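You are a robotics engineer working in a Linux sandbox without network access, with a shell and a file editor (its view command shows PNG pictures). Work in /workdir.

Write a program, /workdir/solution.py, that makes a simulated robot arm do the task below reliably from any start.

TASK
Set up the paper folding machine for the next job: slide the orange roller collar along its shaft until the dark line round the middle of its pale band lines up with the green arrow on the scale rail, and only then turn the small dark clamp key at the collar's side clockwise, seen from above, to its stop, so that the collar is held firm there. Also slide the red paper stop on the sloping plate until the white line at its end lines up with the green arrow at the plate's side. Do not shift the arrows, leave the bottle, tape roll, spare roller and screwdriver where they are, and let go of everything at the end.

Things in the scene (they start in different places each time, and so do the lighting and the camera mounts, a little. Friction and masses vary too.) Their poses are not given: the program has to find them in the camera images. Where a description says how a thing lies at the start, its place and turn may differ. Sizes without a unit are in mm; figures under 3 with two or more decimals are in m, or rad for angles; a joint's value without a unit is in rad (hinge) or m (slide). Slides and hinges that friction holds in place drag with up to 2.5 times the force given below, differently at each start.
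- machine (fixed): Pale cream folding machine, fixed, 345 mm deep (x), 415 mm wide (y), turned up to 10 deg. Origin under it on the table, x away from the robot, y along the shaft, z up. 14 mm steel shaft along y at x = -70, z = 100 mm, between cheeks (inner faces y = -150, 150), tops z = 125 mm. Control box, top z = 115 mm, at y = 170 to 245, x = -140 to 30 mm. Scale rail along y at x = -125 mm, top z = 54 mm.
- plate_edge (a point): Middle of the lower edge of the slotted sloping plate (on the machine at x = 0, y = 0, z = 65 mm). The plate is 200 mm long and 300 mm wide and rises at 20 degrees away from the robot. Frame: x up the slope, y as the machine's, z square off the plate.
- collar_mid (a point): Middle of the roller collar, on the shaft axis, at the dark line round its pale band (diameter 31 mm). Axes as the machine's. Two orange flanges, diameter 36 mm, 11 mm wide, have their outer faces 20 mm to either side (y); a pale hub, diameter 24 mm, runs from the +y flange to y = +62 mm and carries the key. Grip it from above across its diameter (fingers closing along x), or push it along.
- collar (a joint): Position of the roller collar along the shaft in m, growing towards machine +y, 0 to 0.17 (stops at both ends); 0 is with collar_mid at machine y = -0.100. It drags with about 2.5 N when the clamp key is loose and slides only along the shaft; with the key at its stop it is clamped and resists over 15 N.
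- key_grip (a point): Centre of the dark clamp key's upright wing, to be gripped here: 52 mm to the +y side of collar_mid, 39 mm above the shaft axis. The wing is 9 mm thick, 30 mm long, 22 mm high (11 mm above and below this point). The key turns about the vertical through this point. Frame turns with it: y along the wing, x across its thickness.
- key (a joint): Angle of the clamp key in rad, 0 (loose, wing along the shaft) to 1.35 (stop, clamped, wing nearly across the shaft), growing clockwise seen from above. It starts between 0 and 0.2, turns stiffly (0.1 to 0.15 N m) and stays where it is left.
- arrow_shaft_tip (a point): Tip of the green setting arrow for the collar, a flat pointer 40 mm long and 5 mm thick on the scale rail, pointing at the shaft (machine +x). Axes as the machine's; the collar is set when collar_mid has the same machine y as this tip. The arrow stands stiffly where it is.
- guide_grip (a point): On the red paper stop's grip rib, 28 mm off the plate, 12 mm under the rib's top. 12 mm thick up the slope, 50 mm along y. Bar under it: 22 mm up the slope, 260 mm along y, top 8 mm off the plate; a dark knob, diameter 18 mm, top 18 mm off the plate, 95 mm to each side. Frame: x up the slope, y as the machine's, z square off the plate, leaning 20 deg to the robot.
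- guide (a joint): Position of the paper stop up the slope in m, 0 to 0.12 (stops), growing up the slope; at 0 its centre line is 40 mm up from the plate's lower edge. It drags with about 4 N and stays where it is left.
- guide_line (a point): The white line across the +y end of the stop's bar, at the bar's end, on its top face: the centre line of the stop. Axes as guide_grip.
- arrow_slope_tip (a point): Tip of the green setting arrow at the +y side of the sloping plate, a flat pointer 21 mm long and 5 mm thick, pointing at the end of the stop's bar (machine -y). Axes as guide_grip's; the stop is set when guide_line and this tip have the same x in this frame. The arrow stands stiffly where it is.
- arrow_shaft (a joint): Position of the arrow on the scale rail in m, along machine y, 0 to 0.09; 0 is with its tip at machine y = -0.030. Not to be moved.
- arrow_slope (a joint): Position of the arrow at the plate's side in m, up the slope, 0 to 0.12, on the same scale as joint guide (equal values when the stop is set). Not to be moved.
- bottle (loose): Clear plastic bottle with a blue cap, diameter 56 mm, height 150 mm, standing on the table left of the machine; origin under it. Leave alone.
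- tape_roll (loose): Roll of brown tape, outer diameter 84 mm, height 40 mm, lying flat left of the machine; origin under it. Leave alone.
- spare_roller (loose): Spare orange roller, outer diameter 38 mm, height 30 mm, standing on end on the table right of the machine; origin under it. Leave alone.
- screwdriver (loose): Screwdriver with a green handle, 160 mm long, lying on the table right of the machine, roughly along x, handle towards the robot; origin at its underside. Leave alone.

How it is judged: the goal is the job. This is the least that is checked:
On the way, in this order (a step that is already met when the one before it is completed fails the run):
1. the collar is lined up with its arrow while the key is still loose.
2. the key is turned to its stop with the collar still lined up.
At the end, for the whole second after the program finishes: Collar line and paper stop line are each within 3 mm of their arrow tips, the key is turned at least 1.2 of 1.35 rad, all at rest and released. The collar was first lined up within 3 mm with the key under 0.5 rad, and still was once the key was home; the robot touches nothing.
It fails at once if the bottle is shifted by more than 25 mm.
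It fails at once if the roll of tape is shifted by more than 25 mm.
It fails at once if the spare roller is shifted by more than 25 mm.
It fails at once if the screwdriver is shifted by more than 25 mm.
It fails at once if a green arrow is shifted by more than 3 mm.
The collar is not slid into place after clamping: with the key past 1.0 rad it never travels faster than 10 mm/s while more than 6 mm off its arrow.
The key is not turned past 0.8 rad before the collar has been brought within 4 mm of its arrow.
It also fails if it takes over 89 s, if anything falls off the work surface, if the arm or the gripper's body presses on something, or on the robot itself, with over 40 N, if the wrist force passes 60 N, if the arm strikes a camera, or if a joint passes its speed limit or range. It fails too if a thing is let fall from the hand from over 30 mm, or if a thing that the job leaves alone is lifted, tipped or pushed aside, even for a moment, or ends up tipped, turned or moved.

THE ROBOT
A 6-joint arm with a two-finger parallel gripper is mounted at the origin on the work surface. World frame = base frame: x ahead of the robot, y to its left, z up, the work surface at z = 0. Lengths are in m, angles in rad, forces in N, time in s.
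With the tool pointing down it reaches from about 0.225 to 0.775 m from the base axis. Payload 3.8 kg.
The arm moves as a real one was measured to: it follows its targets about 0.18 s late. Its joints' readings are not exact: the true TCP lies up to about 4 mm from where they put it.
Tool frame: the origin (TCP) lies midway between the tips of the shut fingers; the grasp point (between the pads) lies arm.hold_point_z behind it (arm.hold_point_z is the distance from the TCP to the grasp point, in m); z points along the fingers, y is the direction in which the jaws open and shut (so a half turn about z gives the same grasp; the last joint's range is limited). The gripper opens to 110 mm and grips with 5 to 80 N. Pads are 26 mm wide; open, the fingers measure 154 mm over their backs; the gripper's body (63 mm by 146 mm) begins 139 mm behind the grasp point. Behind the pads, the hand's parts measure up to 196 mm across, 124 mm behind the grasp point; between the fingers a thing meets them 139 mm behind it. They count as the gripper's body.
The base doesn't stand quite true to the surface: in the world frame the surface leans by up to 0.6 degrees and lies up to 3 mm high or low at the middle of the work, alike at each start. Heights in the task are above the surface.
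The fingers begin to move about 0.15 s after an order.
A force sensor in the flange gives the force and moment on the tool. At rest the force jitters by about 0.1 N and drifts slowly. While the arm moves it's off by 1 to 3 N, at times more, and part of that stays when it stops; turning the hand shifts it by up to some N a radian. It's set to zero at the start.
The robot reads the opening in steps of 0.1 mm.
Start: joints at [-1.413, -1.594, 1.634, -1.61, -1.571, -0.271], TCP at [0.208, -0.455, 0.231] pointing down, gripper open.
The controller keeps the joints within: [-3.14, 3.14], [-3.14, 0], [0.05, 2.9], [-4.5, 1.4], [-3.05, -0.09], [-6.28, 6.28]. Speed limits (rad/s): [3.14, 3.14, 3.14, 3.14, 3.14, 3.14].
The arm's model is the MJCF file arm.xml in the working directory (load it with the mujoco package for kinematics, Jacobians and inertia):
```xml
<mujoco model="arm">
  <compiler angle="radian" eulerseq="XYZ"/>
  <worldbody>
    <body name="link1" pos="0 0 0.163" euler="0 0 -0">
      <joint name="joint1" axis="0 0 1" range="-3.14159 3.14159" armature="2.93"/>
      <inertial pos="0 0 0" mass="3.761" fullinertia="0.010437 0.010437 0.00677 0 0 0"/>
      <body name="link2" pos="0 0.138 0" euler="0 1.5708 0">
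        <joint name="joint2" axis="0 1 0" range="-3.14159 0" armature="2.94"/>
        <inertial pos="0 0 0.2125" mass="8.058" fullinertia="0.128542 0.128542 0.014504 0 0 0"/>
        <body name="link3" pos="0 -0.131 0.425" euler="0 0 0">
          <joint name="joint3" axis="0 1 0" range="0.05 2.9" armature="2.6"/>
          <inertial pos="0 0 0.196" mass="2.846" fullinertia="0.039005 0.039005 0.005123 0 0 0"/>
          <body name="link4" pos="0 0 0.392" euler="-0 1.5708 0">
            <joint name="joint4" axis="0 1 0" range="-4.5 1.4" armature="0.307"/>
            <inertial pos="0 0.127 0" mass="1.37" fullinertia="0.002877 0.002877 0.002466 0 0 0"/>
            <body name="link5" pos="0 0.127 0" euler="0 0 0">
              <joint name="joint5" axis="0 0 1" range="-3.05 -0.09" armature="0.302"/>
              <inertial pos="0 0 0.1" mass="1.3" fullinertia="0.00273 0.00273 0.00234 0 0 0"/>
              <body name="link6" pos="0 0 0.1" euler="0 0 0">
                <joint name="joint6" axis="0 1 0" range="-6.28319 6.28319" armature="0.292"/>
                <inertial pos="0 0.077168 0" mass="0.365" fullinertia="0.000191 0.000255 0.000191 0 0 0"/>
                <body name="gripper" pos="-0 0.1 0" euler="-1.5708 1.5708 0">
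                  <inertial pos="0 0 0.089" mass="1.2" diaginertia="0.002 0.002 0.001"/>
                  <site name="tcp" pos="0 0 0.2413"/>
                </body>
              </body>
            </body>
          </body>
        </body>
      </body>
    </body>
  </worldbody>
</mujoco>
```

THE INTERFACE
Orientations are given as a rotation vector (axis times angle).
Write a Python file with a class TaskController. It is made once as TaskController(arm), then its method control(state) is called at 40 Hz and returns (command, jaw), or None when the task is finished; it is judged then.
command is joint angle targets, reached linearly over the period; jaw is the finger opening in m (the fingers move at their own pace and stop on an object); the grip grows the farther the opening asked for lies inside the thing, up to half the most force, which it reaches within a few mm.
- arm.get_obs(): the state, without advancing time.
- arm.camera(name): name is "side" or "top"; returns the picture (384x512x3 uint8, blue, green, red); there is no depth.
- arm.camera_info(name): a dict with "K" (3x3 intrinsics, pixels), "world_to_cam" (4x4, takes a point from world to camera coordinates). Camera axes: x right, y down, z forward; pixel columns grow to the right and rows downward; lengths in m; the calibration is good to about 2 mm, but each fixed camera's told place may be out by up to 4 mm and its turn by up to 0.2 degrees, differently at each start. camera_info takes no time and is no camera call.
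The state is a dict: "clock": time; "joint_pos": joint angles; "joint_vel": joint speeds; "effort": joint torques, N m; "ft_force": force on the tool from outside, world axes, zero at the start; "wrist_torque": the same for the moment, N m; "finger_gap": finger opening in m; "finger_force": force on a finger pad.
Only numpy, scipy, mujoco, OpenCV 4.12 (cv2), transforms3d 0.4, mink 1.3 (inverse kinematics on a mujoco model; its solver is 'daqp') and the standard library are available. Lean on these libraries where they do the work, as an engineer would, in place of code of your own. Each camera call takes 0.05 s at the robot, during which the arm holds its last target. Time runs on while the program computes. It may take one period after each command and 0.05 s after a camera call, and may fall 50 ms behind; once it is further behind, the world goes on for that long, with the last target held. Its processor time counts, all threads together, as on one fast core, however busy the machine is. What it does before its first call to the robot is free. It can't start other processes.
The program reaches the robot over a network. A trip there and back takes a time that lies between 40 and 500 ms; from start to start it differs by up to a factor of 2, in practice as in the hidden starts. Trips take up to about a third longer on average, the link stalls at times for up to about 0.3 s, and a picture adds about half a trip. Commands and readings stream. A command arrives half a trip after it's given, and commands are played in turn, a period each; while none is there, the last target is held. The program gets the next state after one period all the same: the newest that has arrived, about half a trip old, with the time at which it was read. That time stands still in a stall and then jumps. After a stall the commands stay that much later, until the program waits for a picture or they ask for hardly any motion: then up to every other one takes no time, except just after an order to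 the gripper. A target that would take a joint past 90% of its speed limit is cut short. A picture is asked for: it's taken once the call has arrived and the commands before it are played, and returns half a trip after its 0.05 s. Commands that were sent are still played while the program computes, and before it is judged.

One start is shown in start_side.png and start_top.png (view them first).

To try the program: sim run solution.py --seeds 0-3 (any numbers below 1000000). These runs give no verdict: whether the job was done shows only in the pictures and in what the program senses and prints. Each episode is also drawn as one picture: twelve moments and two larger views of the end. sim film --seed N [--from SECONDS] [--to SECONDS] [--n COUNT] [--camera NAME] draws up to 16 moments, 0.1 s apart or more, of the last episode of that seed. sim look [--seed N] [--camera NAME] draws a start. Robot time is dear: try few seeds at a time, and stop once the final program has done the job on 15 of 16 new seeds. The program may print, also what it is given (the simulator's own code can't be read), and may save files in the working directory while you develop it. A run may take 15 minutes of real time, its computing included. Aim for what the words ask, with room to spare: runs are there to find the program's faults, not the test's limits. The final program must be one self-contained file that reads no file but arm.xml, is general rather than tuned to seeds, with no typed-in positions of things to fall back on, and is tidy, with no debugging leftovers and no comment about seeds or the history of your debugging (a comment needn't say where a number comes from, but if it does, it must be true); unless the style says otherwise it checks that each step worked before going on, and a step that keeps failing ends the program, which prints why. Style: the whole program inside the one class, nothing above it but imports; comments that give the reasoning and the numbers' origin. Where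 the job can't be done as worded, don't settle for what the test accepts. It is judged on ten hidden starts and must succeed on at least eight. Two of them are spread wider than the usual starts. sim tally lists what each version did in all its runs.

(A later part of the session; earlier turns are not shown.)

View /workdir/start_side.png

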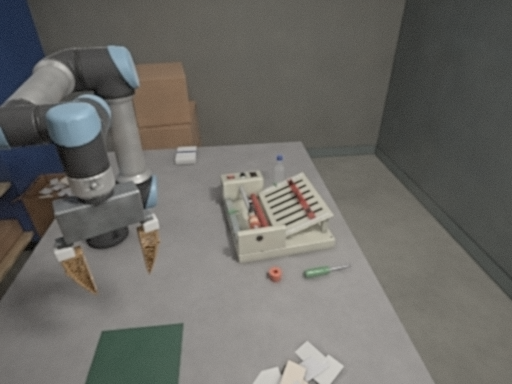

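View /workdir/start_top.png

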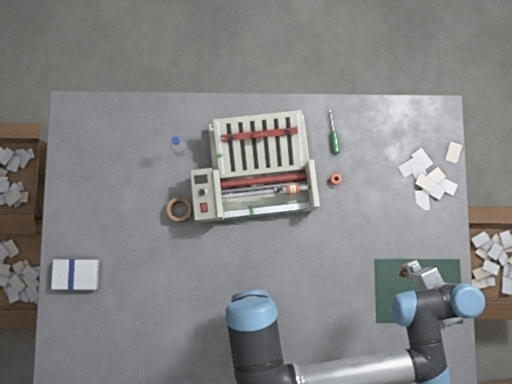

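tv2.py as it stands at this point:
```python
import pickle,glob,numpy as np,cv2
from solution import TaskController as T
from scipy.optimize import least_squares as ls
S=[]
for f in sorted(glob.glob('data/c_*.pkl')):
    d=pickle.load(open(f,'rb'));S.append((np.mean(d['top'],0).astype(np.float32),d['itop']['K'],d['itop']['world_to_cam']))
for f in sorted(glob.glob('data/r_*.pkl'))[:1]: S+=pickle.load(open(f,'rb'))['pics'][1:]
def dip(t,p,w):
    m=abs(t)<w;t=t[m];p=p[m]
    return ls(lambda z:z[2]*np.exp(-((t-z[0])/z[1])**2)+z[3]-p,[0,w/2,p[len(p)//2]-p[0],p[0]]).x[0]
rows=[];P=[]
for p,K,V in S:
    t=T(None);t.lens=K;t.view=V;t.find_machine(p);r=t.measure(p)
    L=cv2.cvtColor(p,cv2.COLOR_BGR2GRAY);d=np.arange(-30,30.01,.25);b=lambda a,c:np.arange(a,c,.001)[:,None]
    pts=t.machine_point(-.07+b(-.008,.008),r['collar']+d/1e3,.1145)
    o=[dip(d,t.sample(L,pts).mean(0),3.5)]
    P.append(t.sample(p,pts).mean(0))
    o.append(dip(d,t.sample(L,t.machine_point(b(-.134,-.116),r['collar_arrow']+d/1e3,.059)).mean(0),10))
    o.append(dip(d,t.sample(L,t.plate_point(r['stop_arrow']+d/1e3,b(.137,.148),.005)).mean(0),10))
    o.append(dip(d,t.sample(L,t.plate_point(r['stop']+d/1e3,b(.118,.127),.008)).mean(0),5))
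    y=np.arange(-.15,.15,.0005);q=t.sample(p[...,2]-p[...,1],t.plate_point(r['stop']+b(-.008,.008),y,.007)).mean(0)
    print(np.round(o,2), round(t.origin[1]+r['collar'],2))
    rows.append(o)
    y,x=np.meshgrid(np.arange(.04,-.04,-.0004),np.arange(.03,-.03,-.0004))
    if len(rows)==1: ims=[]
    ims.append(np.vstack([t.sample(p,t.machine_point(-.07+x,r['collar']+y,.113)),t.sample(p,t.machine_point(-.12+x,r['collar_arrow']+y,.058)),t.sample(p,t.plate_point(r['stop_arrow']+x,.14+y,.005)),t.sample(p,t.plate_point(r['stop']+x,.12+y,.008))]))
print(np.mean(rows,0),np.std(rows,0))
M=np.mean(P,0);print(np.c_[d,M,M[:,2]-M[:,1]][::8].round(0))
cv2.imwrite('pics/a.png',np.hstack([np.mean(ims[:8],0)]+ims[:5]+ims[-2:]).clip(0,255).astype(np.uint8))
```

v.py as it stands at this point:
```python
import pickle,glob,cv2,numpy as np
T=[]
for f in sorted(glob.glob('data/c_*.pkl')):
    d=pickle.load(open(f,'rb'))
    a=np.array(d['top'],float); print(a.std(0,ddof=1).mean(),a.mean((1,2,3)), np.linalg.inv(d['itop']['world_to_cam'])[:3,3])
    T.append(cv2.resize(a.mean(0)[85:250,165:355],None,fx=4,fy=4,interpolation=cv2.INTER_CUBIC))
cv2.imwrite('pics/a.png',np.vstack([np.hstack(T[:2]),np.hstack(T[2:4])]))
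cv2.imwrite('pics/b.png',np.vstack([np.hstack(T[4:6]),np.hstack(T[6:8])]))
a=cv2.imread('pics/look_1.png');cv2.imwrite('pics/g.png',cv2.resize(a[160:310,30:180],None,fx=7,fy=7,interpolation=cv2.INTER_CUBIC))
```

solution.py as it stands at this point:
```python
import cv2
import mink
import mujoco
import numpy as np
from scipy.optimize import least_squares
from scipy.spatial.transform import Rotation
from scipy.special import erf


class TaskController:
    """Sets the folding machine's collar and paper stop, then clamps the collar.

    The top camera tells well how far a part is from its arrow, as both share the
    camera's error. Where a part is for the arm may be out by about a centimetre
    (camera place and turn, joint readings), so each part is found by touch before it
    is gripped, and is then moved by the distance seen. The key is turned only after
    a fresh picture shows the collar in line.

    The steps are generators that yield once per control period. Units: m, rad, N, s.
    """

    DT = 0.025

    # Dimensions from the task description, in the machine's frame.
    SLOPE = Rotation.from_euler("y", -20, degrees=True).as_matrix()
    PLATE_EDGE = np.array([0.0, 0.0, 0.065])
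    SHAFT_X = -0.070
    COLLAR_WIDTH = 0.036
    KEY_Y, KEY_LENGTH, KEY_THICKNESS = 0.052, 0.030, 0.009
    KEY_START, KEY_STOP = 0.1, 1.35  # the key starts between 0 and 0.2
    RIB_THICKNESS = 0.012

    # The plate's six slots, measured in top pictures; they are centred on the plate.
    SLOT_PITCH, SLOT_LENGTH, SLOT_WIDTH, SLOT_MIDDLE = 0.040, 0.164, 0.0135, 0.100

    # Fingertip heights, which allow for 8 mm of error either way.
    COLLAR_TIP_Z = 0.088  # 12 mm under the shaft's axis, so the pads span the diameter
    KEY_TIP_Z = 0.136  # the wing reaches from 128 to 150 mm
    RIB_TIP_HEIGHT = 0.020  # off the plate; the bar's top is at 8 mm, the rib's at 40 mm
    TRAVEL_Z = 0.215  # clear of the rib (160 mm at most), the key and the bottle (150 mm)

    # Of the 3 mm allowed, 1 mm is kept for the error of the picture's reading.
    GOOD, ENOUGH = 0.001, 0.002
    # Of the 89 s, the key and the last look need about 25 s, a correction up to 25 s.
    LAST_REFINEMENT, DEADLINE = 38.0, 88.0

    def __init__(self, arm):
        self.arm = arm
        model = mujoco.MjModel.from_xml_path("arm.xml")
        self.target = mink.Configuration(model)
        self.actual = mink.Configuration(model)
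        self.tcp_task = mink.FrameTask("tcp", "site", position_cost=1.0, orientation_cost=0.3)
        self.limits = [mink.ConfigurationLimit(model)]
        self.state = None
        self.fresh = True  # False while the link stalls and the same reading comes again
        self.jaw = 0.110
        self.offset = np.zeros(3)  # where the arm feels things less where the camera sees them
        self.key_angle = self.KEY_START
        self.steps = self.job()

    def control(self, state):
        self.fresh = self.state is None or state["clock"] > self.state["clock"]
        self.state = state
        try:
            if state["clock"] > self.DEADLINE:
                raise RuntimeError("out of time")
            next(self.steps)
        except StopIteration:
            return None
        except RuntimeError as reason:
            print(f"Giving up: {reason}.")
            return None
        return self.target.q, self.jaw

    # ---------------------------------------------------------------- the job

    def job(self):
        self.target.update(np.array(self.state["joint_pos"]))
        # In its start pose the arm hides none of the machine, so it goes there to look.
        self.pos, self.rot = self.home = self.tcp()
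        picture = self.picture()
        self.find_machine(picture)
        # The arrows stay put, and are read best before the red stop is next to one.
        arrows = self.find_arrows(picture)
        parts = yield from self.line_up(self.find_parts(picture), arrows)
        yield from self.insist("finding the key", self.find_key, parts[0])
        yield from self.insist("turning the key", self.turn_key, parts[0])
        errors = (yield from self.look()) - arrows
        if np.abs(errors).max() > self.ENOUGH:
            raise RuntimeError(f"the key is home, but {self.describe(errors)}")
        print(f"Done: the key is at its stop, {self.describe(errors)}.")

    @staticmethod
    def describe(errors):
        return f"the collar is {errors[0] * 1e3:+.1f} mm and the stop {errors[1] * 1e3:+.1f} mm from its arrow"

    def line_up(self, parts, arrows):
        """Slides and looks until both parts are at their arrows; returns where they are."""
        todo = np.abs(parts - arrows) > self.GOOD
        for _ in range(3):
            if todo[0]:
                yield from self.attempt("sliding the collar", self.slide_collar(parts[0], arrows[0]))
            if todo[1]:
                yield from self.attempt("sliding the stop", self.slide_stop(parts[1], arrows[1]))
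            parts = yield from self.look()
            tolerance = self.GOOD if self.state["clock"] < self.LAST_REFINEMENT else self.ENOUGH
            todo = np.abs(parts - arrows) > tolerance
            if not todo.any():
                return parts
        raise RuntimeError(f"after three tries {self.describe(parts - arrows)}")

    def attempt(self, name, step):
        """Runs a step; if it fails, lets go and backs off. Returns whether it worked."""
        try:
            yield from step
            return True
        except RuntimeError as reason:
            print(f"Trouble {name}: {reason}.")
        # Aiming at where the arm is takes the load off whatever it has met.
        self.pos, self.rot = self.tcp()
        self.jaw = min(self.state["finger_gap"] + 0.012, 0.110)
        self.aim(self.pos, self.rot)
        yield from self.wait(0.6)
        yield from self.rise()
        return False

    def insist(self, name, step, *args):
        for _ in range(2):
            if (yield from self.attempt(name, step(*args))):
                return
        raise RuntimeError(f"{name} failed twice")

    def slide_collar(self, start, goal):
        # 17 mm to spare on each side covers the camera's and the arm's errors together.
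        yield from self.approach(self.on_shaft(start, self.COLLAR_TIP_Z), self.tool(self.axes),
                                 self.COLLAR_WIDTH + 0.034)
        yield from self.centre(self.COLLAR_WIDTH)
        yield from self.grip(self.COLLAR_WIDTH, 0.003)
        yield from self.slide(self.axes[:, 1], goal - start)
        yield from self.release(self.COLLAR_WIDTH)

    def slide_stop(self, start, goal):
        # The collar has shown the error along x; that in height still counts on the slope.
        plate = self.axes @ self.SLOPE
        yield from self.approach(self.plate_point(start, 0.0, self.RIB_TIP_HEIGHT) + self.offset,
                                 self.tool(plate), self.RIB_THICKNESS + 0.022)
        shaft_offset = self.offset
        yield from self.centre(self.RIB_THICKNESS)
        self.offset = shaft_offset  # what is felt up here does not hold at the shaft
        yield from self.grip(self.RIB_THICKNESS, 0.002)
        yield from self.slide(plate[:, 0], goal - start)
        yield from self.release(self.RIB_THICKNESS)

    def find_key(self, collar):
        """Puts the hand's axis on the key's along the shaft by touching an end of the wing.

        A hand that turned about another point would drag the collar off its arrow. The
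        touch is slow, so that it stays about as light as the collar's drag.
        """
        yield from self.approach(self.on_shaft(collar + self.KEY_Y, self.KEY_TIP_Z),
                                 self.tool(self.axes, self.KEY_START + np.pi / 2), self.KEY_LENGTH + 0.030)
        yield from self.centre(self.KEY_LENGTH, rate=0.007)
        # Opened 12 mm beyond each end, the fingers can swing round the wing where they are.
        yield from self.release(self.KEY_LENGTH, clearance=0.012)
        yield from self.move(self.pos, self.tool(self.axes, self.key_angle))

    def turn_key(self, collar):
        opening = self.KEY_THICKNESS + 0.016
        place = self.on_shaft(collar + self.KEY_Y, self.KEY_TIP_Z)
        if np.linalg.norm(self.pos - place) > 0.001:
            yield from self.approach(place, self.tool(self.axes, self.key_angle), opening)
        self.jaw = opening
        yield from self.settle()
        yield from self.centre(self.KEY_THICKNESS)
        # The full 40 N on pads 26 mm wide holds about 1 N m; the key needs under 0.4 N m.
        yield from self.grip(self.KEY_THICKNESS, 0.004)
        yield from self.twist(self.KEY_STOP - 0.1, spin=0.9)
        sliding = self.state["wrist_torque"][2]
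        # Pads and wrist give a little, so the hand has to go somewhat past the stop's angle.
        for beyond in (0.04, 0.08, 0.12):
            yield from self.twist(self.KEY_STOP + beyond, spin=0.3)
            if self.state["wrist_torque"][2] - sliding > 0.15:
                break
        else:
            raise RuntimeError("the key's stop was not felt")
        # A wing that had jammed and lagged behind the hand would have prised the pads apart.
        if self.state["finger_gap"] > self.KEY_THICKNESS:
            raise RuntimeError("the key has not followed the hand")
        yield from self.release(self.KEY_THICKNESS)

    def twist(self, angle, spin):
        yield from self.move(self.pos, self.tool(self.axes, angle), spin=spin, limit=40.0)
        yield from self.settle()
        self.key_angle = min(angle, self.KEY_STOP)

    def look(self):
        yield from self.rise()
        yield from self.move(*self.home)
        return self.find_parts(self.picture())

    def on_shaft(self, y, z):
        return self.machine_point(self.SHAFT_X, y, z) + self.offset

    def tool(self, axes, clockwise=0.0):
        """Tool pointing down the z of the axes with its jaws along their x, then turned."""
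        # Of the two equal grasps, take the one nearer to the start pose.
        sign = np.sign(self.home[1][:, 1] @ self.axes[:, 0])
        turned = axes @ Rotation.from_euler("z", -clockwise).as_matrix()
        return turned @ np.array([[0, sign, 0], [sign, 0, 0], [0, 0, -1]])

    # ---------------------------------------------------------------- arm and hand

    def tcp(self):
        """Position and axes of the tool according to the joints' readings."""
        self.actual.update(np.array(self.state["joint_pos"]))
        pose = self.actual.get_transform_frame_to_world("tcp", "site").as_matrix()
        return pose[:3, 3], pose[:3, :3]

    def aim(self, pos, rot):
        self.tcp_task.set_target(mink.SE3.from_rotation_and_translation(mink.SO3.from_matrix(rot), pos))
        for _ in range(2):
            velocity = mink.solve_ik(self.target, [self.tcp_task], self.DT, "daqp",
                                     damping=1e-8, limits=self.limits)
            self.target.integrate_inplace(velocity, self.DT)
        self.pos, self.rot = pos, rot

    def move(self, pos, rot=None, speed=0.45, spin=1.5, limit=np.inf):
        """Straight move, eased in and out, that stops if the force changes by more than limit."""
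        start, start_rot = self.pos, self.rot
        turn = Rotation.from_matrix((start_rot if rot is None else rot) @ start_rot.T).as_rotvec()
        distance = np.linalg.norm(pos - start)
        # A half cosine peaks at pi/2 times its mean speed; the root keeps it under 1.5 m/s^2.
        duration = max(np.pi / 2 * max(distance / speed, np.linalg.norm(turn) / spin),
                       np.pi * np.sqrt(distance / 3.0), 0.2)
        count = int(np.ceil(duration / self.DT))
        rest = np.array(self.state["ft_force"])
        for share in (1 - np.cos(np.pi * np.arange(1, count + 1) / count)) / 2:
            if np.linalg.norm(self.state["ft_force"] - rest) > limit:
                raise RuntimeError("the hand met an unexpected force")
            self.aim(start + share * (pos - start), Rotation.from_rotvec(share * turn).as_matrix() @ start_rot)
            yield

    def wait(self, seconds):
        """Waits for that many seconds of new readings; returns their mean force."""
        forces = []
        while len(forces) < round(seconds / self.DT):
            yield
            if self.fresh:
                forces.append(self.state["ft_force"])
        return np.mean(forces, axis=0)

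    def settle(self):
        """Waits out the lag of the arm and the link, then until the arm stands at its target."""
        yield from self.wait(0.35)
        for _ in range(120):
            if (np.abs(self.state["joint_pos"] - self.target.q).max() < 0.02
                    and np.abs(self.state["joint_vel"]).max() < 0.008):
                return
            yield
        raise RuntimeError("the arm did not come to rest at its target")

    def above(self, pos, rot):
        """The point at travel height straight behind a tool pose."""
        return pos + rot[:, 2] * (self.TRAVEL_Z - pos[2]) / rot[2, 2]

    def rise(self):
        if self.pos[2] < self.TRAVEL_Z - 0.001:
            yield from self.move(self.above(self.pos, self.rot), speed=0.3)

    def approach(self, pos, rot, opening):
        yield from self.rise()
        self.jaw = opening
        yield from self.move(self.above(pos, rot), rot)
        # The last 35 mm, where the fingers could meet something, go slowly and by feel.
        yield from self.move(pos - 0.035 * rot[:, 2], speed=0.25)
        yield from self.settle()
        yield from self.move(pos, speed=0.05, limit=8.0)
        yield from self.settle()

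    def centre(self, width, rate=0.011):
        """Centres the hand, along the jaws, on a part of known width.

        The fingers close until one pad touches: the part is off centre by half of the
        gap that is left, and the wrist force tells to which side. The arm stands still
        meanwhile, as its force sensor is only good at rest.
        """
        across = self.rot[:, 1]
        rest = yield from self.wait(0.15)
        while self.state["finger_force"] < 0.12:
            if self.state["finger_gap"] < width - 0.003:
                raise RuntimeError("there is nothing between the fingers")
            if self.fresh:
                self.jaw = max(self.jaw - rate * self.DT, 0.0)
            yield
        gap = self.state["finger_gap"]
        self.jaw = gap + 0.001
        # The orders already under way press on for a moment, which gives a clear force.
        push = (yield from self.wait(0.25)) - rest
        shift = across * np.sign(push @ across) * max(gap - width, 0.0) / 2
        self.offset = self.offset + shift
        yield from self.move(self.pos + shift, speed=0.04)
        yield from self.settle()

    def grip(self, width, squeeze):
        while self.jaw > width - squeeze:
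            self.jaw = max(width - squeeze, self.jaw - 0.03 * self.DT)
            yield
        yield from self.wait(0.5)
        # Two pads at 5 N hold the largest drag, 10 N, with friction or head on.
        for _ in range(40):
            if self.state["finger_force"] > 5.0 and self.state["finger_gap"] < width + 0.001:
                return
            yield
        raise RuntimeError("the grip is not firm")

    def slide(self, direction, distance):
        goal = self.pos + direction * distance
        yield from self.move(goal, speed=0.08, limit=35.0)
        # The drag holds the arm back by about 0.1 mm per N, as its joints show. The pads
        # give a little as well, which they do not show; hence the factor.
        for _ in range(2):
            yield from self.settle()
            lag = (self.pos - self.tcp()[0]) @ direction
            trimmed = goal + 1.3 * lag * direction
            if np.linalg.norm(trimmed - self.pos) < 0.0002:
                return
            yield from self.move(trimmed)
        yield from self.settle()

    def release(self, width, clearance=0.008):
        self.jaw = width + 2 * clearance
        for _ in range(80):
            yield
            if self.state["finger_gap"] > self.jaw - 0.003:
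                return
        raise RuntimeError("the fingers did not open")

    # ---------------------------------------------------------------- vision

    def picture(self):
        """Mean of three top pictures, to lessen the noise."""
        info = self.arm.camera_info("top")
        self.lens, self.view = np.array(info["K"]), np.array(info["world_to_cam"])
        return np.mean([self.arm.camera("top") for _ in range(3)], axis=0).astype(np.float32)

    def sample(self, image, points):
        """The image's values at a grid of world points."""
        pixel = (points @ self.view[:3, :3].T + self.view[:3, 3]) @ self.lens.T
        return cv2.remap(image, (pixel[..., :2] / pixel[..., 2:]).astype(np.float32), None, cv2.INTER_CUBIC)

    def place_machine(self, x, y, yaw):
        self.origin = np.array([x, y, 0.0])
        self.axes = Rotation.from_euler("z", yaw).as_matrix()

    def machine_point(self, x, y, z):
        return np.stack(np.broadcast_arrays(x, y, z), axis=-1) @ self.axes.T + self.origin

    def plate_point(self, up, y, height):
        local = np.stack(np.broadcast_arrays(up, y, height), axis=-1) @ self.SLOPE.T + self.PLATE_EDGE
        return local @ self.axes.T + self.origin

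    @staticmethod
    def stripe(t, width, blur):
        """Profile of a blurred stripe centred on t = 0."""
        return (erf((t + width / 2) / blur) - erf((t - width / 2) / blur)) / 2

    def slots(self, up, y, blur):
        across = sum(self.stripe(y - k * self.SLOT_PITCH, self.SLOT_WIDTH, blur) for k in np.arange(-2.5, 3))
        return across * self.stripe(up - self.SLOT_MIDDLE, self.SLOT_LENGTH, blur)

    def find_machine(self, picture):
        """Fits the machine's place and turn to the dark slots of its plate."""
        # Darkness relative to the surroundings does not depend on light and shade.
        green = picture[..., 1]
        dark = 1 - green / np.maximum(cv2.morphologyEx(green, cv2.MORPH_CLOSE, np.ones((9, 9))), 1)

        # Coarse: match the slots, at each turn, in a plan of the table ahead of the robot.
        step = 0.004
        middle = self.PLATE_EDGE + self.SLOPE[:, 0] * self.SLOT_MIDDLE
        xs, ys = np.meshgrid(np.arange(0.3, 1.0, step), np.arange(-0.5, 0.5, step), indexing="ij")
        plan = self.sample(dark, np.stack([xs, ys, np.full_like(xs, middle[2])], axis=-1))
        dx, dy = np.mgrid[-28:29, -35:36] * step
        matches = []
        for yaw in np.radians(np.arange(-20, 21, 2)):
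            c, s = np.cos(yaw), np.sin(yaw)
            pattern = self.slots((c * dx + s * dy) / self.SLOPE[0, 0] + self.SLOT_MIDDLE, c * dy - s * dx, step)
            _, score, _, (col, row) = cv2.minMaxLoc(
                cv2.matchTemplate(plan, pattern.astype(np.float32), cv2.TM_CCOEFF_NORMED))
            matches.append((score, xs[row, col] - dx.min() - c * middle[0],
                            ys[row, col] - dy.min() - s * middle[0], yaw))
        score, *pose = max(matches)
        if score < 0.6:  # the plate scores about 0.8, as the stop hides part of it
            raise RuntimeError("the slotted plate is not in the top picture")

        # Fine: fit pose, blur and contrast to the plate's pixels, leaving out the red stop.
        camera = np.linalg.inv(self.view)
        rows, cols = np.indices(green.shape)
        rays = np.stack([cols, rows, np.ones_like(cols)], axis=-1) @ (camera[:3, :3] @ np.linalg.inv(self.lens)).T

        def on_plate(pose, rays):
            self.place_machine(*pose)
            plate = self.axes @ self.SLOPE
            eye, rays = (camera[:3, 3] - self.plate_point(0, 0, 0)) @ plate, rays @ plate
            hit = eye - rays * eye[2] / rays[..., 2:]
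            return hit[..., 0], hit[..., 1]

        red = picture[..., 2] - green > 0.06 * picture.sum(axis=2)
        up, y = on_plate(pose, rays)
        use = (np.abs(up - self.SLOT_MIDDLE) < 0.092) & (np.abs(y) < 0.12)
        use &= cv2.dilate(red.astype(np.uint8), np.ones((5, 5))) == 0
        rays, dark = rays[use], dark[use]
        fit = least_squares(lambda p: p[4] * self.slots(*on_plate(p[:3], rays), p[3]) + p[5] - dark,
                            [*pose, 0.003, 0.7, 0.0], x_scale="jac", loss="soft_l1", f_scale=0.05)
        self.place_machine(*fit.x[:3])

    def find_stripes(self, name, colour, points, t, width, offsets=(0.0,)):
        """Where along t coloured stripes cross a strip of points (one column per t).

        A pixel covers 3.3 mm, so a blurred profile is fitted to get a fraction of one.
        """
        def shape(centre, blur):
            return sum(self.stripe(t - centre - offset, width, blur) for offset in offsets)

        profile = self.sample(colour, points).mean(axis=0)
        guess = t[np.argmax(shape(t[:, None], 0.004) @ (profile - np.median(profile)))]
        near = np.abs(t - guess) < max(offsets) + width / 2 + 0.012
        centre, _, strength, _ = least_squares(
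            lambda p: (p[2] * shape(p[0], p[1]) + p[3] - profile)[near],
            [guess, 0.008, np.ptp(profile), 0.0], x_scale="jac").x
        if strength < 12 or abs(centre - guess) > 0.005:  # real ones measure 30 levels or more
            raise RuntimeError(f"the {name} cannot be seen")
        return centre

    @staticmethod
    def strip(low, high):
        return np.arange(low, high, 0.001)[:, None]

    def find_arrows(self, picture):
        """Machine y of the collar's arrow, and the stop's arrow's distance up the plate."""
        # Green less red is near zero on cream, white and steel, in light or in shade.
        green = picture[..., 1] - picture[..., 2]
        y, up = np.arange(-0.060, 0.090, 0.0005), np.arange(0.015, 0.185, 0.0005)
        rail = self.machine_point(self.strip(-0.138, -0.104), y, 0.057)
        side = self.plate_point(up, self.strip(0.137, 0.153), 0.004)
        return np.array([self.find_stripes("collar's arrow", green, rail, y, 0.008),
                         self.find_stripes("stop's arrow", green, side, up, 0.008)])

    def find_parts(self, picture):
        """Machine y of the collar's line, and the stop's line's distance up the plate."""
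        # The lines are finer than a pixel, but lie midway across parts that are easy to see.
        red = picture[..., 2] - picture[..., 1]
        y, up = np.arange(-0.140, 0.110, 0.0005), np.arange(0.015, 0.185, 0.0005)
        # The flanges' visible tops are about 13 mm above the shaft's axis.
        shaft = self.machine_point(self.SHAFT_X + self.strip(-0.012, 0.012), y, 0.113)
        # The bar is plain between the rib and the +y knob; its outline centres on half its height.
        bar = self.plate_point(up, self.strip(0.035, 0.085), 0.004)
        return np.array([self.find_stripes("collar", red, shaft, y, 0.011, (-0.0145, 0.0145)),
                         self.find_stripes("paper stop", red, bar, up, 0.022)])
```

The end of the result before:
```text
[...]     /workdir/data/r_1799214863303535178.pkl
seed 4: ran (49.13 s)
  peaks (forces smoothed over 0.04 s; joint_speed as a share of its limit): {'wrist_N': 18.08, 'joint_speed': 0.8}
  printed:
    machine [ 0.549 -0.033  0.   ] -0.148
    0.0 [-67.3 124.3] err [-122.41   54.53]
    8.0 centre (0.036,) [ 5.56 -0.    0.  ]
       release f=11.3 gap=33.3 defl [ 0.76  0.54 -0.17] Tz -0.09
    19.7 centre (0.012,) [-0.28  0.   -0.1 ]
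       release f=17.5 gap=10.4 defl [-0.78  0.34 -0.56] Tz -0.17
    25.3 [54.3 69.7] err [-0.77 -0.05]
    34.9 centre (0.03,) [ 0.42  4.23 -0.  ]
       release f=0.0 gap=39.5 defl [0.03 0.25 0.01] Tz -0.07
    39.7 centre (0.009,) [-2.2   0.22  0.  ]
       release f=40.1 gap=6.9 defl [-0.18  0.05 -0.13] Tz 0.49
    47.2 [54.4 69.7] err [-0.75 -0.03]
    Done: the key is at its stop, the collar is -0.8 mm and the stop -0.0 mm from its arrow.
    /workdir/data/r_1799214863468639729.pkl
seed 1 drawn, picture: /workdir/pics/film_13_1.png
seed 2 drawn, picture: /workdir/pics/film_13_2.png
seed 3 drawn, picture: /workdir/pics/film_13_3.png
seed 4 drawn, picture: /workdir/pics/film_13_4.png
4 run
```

```bash
cd /workdir; python - <<'E'
s=open('solution.py').read()
def rep(a,b):
    global s
    assert s.count(a)==1,a
    s=s.replace(a,b)
rep("self.slide(self.axes[:, 1], goal - start)","self.slide(self.axes[:, 1], goal - start, give=1.9)")
rep("self.slide(plate[:, 0], goal - start)","self.slide(plate[:, 0], goal - start, give=1.3)")
rep("""    def slide(self, direction, distance):
""","""    def slide(self, direction, distance, give):
        \"\"\"Moves the gripped part by a distance, making up for how far it trails the target.

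        The drag holds the arm back by about 0.1 mm per N, which its joints show. The pads
        yield too, more in shear (collar) than head on (stop): give is the whole shortfall
        over the arm's share of it, as measured in pictures taken after slides.
        \"\"\"
""")
rep("""        # The drag holds the arm back by about 0.1 mm per N, as its joints show. The pads
        # give a little as well, which they do not show; hence the factor.
""","")
rep("1.3 * lag","give * lag")
rep("""        rest = yield from self.wait(0.15)
        while self.state["finger_force"] < 0.12:
""","""        rest = yield from self.wait(0.15)
        if self.state["finger_force"] >= self.TOUCH:
            raise RuntimeError("a finger has brushed the part")
        while self.state["finger_force"] < self.TOUCH:
""")
rep("""        gap = self.state["finger_gap"]
        self.jaw = gap + 0.001
""","""        # After a stall the touch is seen late; by then the gap has shrunk about 1 mm per N.
        gap = self.state["finger_gap"] + 0.001 * min(self.state["finger_force"], 2.0)
        self.jaw = gap + 0.001
""")
rep("self.pos + shift, speed=0.04)","self.pos + shift, speed=0.04, limit=25.0)")
rep("""    # Of the 3 mm""","""    TOUCH = 0.12  # pad force that counts as contact; a free pad reads zero

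    # Of the 3 mm""")
open('solution.py','w').write(s)
E
cat solution.py devtail.py > dev.py
cat dev.py - > fault.py <<'E'

_B2=TaskController
class TaskController(_B2):
    n=0;k=0
    def slide(s,d,dist,give):
        s.n+=1
        yield from super().slide(d,dist+(-0.0015 if s.n==1 else 0.004 if s.n==2 else 0),give)
    def twist(s,a,spin):
        s.k+=1
        if s.k==1:
            yield from super().twist(0.7,spin); raise RuntimeError('injected')
        yield from super().twist(a,spin)
E
sim run fault.py --seeds 5-6
cat > ends.py <<'E'
import pickle,glob,numpy as np,cv2,sys
from solution import TaskController as T
I=[]
for f in sorted(glob.glob('data/r_*.pkl'))[-int(sys.argv[1]):]:
    d=pickle.load(open(f,'rb'));p,K,V=d['pics'][-1];t=T(None);t.lens=K;t.view=V;t.axes=d['axes'];t.origin=d['origin']
    y,x=np.meshgrid(np.arange(.17,-.08,-.0005),np.arange(.14,-.15,-.0005))
    I.append(t.sample(p,t.machine_point(x,y,.09)))
cv2.imwrite('pics/a.png',np.vstack([np.hstack(I[:3]),np.hstack(I[3:6])]).clip(0,255).astype(np.uint8))
E
python ends.py 6
```

View /workdir/pics/a.png

```text
seed 5: ran (83.92 s, 0.16 s of it while the program computed)
  peaks (forces smoothed over 0.04 s; joint_speed as a share of its limit): {'wrist_N': 13.04, 'joint_speed': 0.82}
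  printed:
    machine [0.544 0.127 0.   ] -0.079
    0.0 [-73. 122.] err [-75.23  45.08]
    9.2 centre (0.036,) [1.67 0.   0.  ]
       release f=10.9 gap=33.3 defl [ 0.43  0.1  -0.19] Tz 0.02
    20.2 centre (0.012,) [-0.43 -0.   -0.16]
       release f=18.5 gap=10.4 defl [-0.29  0.2  -0.23] Tz -0.12
    26.6 [ 1.  80.5] err [-1.25  3.57]
    36.3 centre (0.036,) [-0.47 -0.    0.  ]
       release f=10.7 gap=33.3 defl [0.18 0.38 0.06] Tz 0.06
    45.4 centre (0.012,) [0.32 0.   0.12]
       release f=18.5 gap=10.4 defl [-0.36 -0.04 -0.22] Tz 0.07
    50.5 [ 2.6 76.9] err [ 0.34 -0.02]
    61.1 centre (0.03,) [0.19 1.87 0.  ]
       release f=0.0 gap=34.8 defl [0.02 0.14 0.  ] Tz -0.07
    66.1 centre (0.009,) [-1.6   0.16  0.  ]
    Trouble turning the key: injected.
    75.1 centre (0.009,) [ 0.55 -0.46  0.  ]
       release f=40.0 gap=6.9 defl [ 0.03 -0.07 -0.09] Tz 0.48
    81.9 [ 2.7 76.9] err [ 0.51 -0.01]
    Done: the key is at its stop, the collar is +0.5 mm and the stop -0.0 mm from its arrow.
    /workdir/data/r_1799214974010959516.pkl
seed 6: ran (67.53 s, 0.05 s of it while the program computed)
  peaks (forces smoothed over 0.04 s; joint_speed as a share of its limit): {'wrist_N': 8.47, 'joint_speed': 0.71}
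  printed:
    machine [ 0.531 -0.15   0.   ] -0.041
    0.0 [-70.3 137.1] err [-60.16  56.91]
    8.2 centre (0.036,) [2.22 0.   0.  ]
       release f=11.9 gap=33.3 defl [-0.02  0.44 -0.3 ] Tz -0.02
    19.2 centre (0.012,) [-0.41 -0.   -0.15]
       release f=17.2 gap=10.4 defl [-0.63  0.01 -0.43] Tz -0.08
    24.5 [-11.   83.8] err [-0.82  3.61]
    32.2 centre (0.012,) [-0.38 -0.   -0.14]
       release f=17.3 gap=10.4 defl [-0.59 -0.01 -0.36] Tz -0.07
    36.6 [-10.9  80. ] err [-0.79 -0.19]
    45.8 centre (0.03,) [ 0.49  4.86 -0.  ]
       release f=0.0 gap=40.8 defl [0.03 0.21 0.  ] Tz 0.28
    50.7 centre (0.009,) [-0.9   0.09 -0.  ]
    Trouble turning the key: injected.
    59.6 centre (0.009,) [ 0.43 -0.36 -0.  ]
       release f=40.0 gap=6.7 defl [ 0.04 -0.05 -0.07] Tz 0.63
    65.7 [-10.9  80. ] err [-0.76 -0.18]
    Done: the key is at its stop, the collar is -0.8 mm and the stop -0.2 mm from its arrow.
    /workdir/data/r_1799214960732103982.pkl
seed 5 drawn, picture: /workdir/pics/film_15_5.png
seed 6 drawn, picture: /workdir/pics/film_15_6.png
2 run
```

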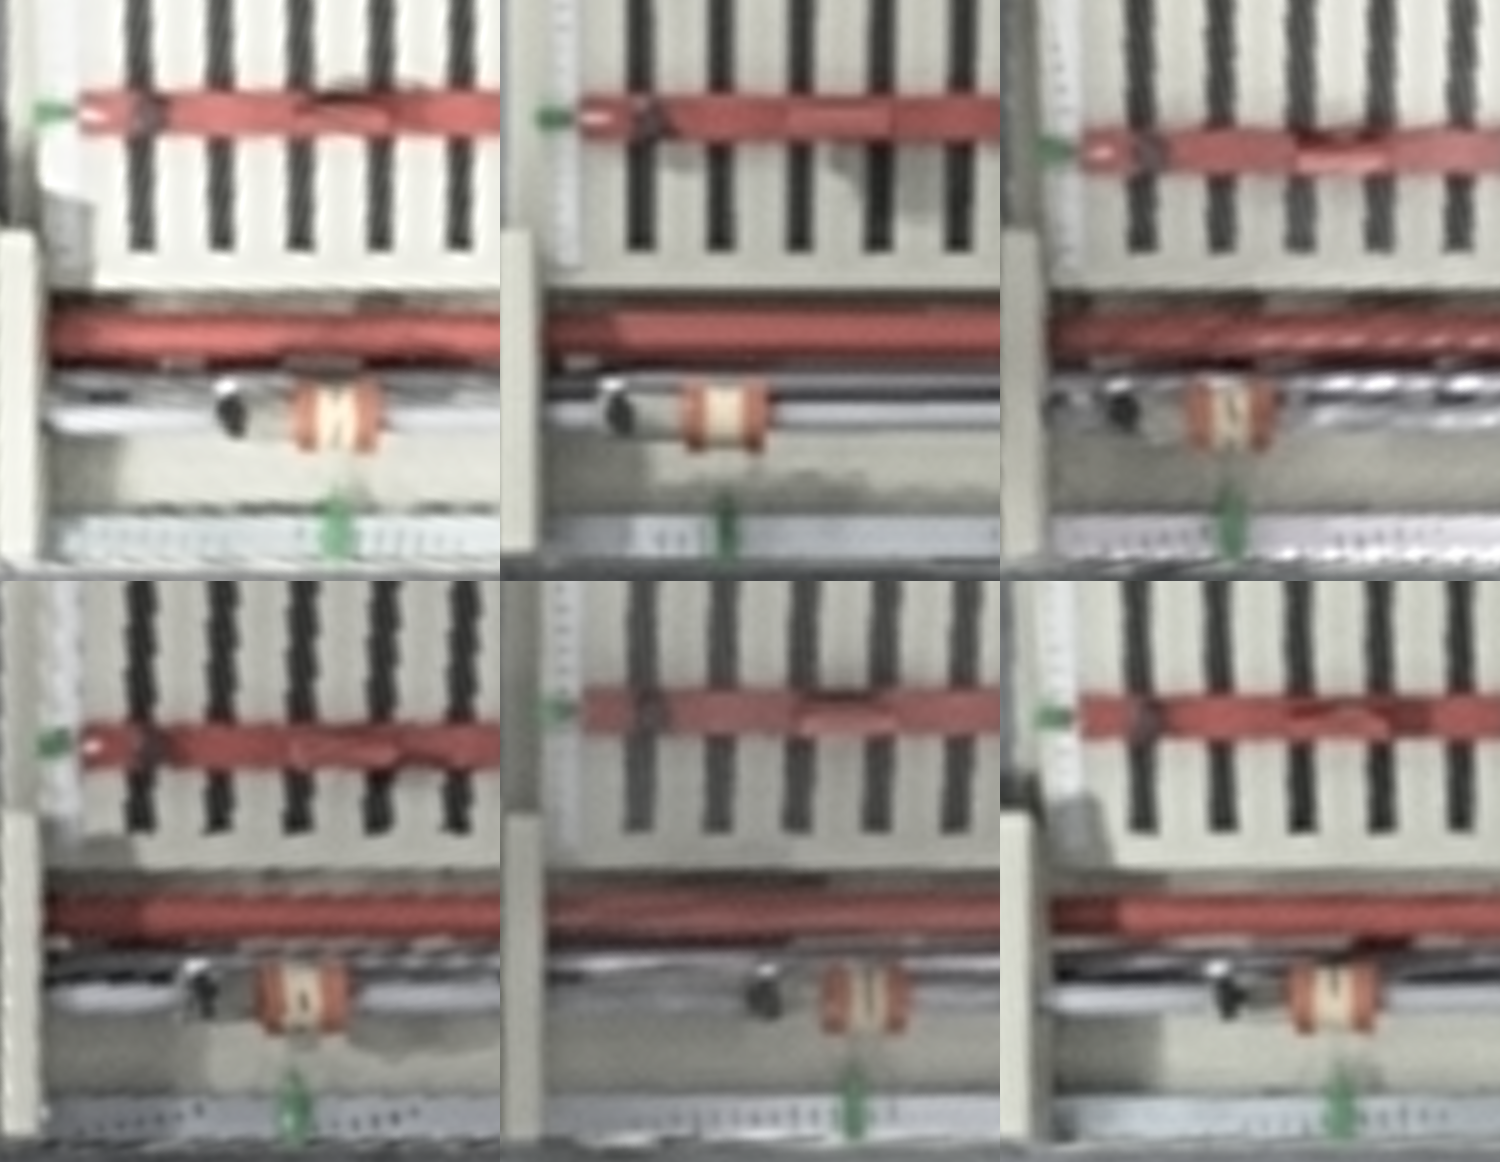

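```bash
cd /workdir; python - <<'E'
s=open('solution.py').read()
def rep(a,b):
    global s
    assert s.count(a)==1,a
    s=s.replace(a,b)
rep("# Two pads at 5 N hold the largest drag, 10 N, with friction or head on.","# A sound grip reads 10 N or more; under half of that the part might slip.")
rep("# The flanges' visible tops are about 13 mm above the shaft's axis.","# In this strip the flanges' tops are 13 to 18 mm above the axis; a side shows too, so go low.")
rep("real ones measure 30 levels or more","real ones measure about 30 levels or more")
rep("# where the arm feels things less where the camera sees them","# from where the camera sees things to where the arm feels them")
open('solution.py','w').write(s)
E
sim run solution.py --seeds 100-107
```

```text
seed 100: ran (50.03 s, 0.12 s of it while the program computed)
  peaks (forces smoothed over 0.04 s; joint_speed as a share of its limit): {'wrist_N': 16.37, 'joint_speed': 0.82}
  printed:
    Done: the key is at its stop, the collar is -0.0 mm and the stop -0.3 mm from its arrow.
seed 101: ran (48.53 s, 0.1 s of it while the program computed)
  peaks (forces smoothed over 0.04 s; joint_speed as a share of its limit): {'wrist_N': 11.12, 'joint_speed': 0.75}
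  printed:
    Done: the key is at its stop, the collar is +0.7 mm and the stop -0.1 mm from its arrow.
seed 102: ran (49.86 s, 0.11 s of it while the program computed)
  peaks (forces smoothed over 0.04 s; joint_speed as a share of its limit): {'wrist_N': 10.73, 'joint_speed': 0.8}
  printed:
    Done: the key is at its stop, the collar is +0.9 mm and the stop -0.4 mm from its arrow.
seed 103: ran (46.73 s, 0.07 s of it while the program computed)
  peaks (forces smoothed over 0.04 s; joint_speed as a share of its limit): {'wrist_N': 12.31, 'joint_speed': 0.75}
  printed:
    Done: the key is at its stop, the collar is +0.1 mm and the stop -0.3 mm from its arrow.
seed 104: ran (49.3 s, 0.08 s of it while the program computed)
  peaks (forces smoothed over 0.04 s; joint_speed as a share of its limit): {'wrist_N': 10.18, 'joint_speed': 0.79}
  printed:
    Done: the key is at its stop, the collar is +0.2 mm and the stop -0.3 mm from its arrow.
seed 105: ran (48.72 s, 0.09 s of it while the program computed)
  peaks (forces smoothed over 0.04 s; joint_speed as a share of its limit): {'wrist_N': 18.87, 'joint_speed': 0.81}
  printed:
    Done: the key is at its stop, the collar is +0.1 mm and the stop +0.2 mm from its arrow.
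seed 106: ran (50.06 s, 0.15 s of it while the program computed)
  peaks (forces smoothed over 0.04 s; joint_speed as a share of its limit): {'wrist_N': 12.67, 'joint_speed': 0.8}
  printed:
    Done: the key is at its stop, the collar is +0.2 mm and the stop -0.0 mm from its arrow.
seed 107: ran (47.46 s, 0.09 s of it while the program computed)
  peaks (forces smoothed over 0.04 s; joint_speed as a share of its limit): {'wrist_N': 18.73, 'joint_speed': 0.79}
  printed:
    Done: the key is at its stop, the collar is +0.1 mm and the stop -0.2 mm from its arrow.
seed 100 drawn, picture: /workdir/pics/film_23_100.png
seed 101 drawn, picture: /workdir/pics/film_23_101.png
seed 102 drawn, picture: /workdir/pics/film_23_102.png
seed 103 drawn, picture: /workdir/pics/film_23_103.png
seed 104 drawn, picture: /workdir/pics/film_23_104.png
seed 105 drawn, picture: /workdir/pics/film_23_105.png
seed 106 drawn, picture: /workdir/pics/film_23_106.png
seed 107 drawn, picture: /workdir/pics/film_23_107.png
8 run
```

```bash
cd /workdir; sim run solution.py --seeds 108-115; python -c "
import cv2,glob,numpy as np
F=sorted(glob.glob('pics/film_*_1[01][0-9].png'),key=lambda f:f[-7:]);print(len(F))
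I=[cv2.resize(cv2.imread(f)[790:1000,190:490],None,fx=1.6,fy=1.6,interpolation=cv2.INTER_CUBIC) for f in F]
cv2.imwrite('pics/a.png',np.vstack([np.hstack(I[i:i+4]) for i in range(0,16,4)]))"; sim tally
```

View /workdir/pics/a.png

View /workdir/pics/film_23_105.png

```text
seed 108: ran (48.83 s, 0.17 s of it while the program computed)
  peaks (forces smoothed over 0.04 s; joint_speed as a share of its limit): {'wrist_N': 15.43, 'joint_speed': 0.79}
  printed:
    Done: the key is at its stop, the collar is -0.2 mm and the stop +0.0 mm from its arrow.
seed 109: ran (46.43 s, 0.15 s of it while the program computed)
  peaks (forces smoothed over 0.04 s; joint_speed as a share of its limit): {'wrist_N': 10.72, 'joint_speed': 0.78}
  printed:
    Done: the key is at its stop, the collar is +0.5 mm and the stop -0.3 mm from its arrow.
seed 110: ran (49.81 s, 0.06 s of it while the program computed)
  peaks (forces smoothed over 0.04 s; joint_speed as a share of its limit): {'wrist_N': 12.17, 'joint_speed': 0.82}
  printed:
    Done: the key is at its stop, the collar is +0.4 mm and the stop -0.2 mm from its arrow.
seed 111: ran (47.53 s, 0.08 s of it while the program computed)
  peaks (forces smoothed over 0.04 s; joint_speed as a share of its limit): {'wrist_N': 11.54, 'joint_speed': 0.75}
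  printed:
    Done: the key is at its stop, the collar is +0.6 mm and the stop -0.3 mm from its arrow.
seed 112: ran (52.52 s, 0.08 s of it while the program computed)
  peaks (forces smoothed over 0.04 s; joint_speed as a share of its limit): {'wrist_N': 13.48, 'joint_speed': 0.81}
  printed:
    Done: the key is at its stop, the collar is +0.3 mm and the stop -0.3 mm from its arrow.
seed 113: ran (49.59 s, 0.09 s of it while the program computed)
  peaks (forces smoothed over 0.04 s; joint_speed as a share of its limit): {'wrist_N': 9.6, 'joint_speed': 0.73}
  printed:
    Done: the key is at its stop, the collar is +0.4 mm and the stop -0.1 mm from its arrow.
seed 114: ran (47.53 s, 0.09 s of it while the program computed)
  peaks (forces smoothed over 0.04 s; joint_speed as a share of its limit): {'wrist_N': 13.78, 'joint_speed': 0.77}
  printed:
    Done: the key is at its stop, the collar is +0.2 mm and the stop -0.3 mm from its arrow.
seed 115: ran (49.09 s, 0.09 s of it while the program computed)
  peaks (forces smoothed over 0.04 s; joint_speed as a share of its limit): {'wrist_N': 11.98, 'joint_speed': 0.78}
  printed:
    Done: the key is at its stop, the collar is +0.1 mm and the stop -0.3 mm from its arrow.
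seed 108 drawn, picture: /workdir/pics/film_31_108.png
seed 109 drawn, picture: /workdir/pics/film_31_109.png
seed 110 drawn, picture: /workdir/pics/film_31_110.png
seed 111 drawn, picture: /workdir/pics/film_31_111.png
seed 112 drawn, picture: /workdir/pics/film_31_112.png
seed 113 drawn, picture: /workdir/pics/film_31_113.png
seed 114 drawn, picture: /workdir/pics/film_31_114.png
seed 115 drawn, picture: /workdir/pics/film_31_115.png
8 run
16
version 1, cap.py: 8 runs, on seeds 0-7; peak wrist force 0 N, highest fall 0 mm, largest shift of a thing to be left alone 0 mm
version 2, dev.py: 1 runs, on seeds 0; peak wrist force 20 N, highest fall 0 mm, largest shift of a thing to be left alone 0 mm
version 3, dev.py: 4 runs, on seeds 1-4; peak wrist force 18 N, highest fall 0 mm, largest shift of a thing to be left alone 0 mm
version 4, fault.py: 2 runs, on seeds 5-6; peak wrist force 13 N, highest fall 0 mm, largest shift of a thing to be left alone 0 mm
version 5, solution.py as it stands: 16 runs, on seeds 100-115; peak wrist force 19 N, highest fall 0 mm, largest shift of a thing to be left alone 0 mm
```

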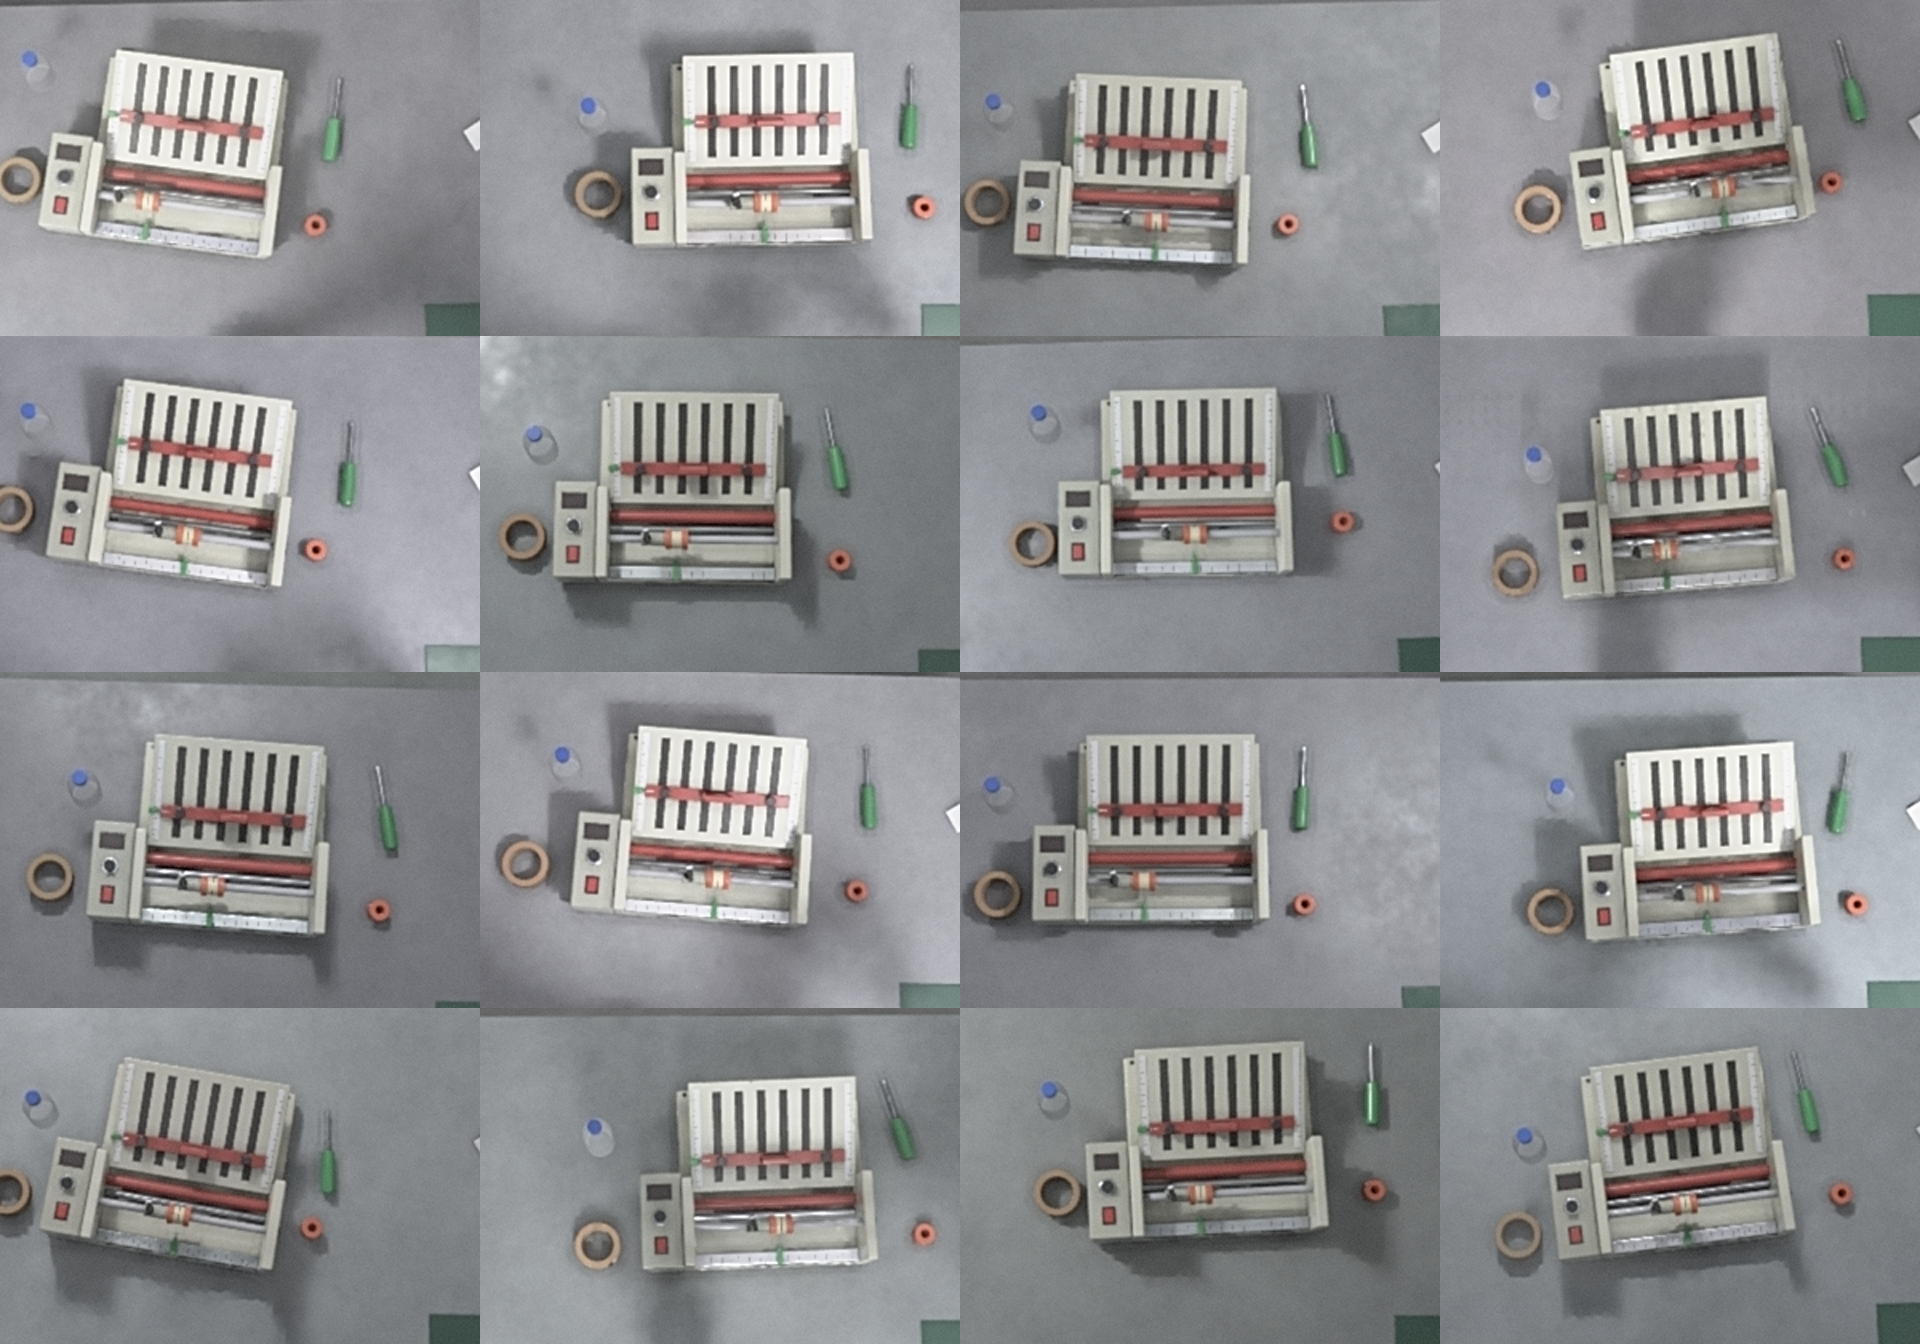

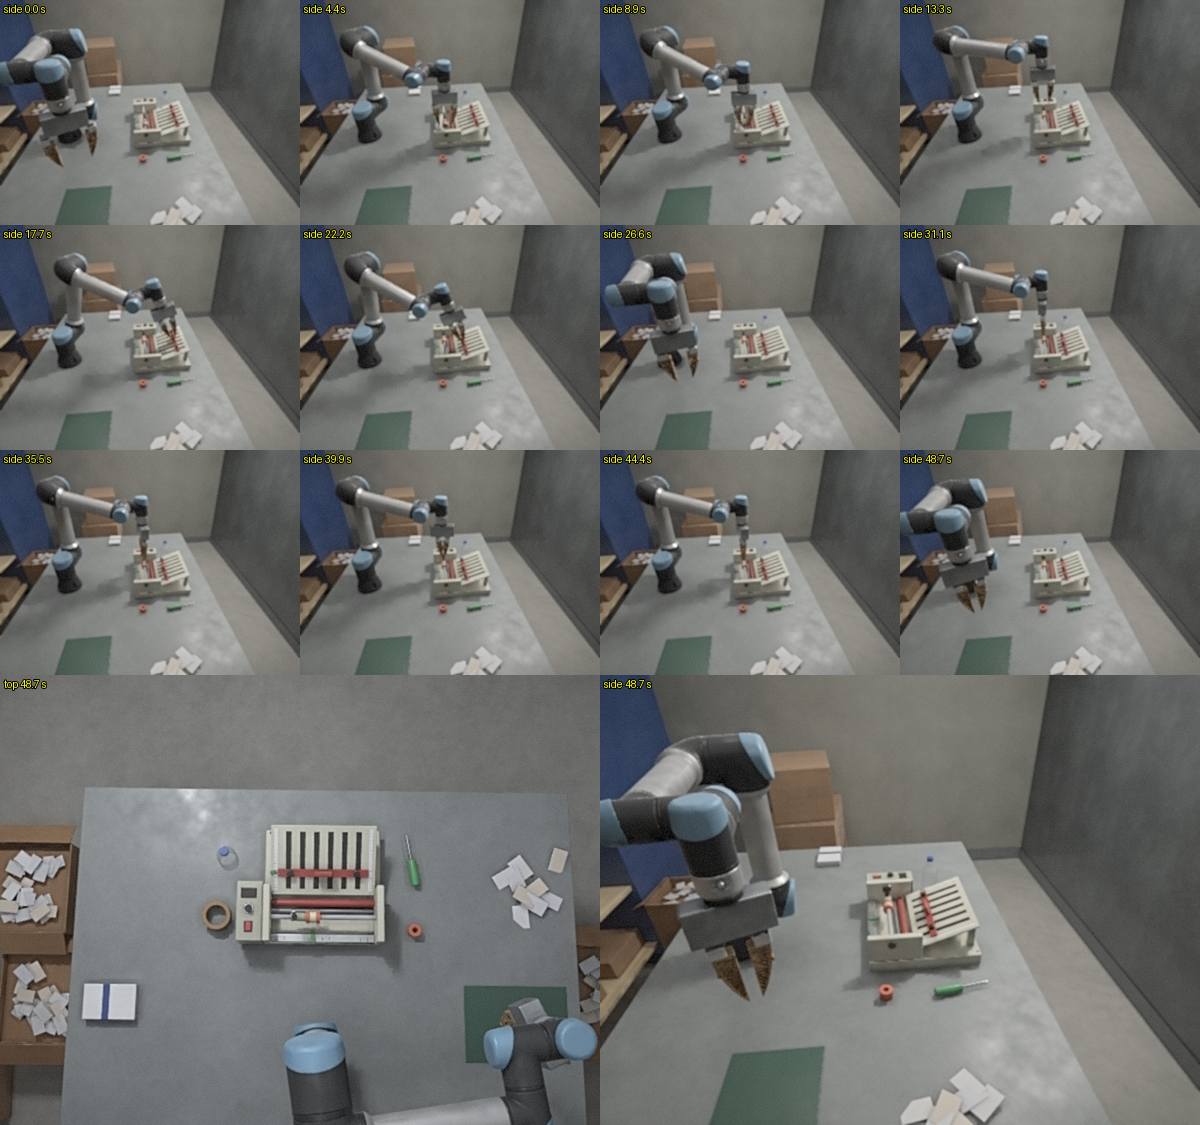

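```bash
cd /workdir; rm -rf cap.py dev.py devtail.py fault.py ends.py geo.py pl.py tv.py tv2.py v.py data __pycache__; ls
```

```text
arm.xml
pics
solution.py
start_side.png
start_top.png
```

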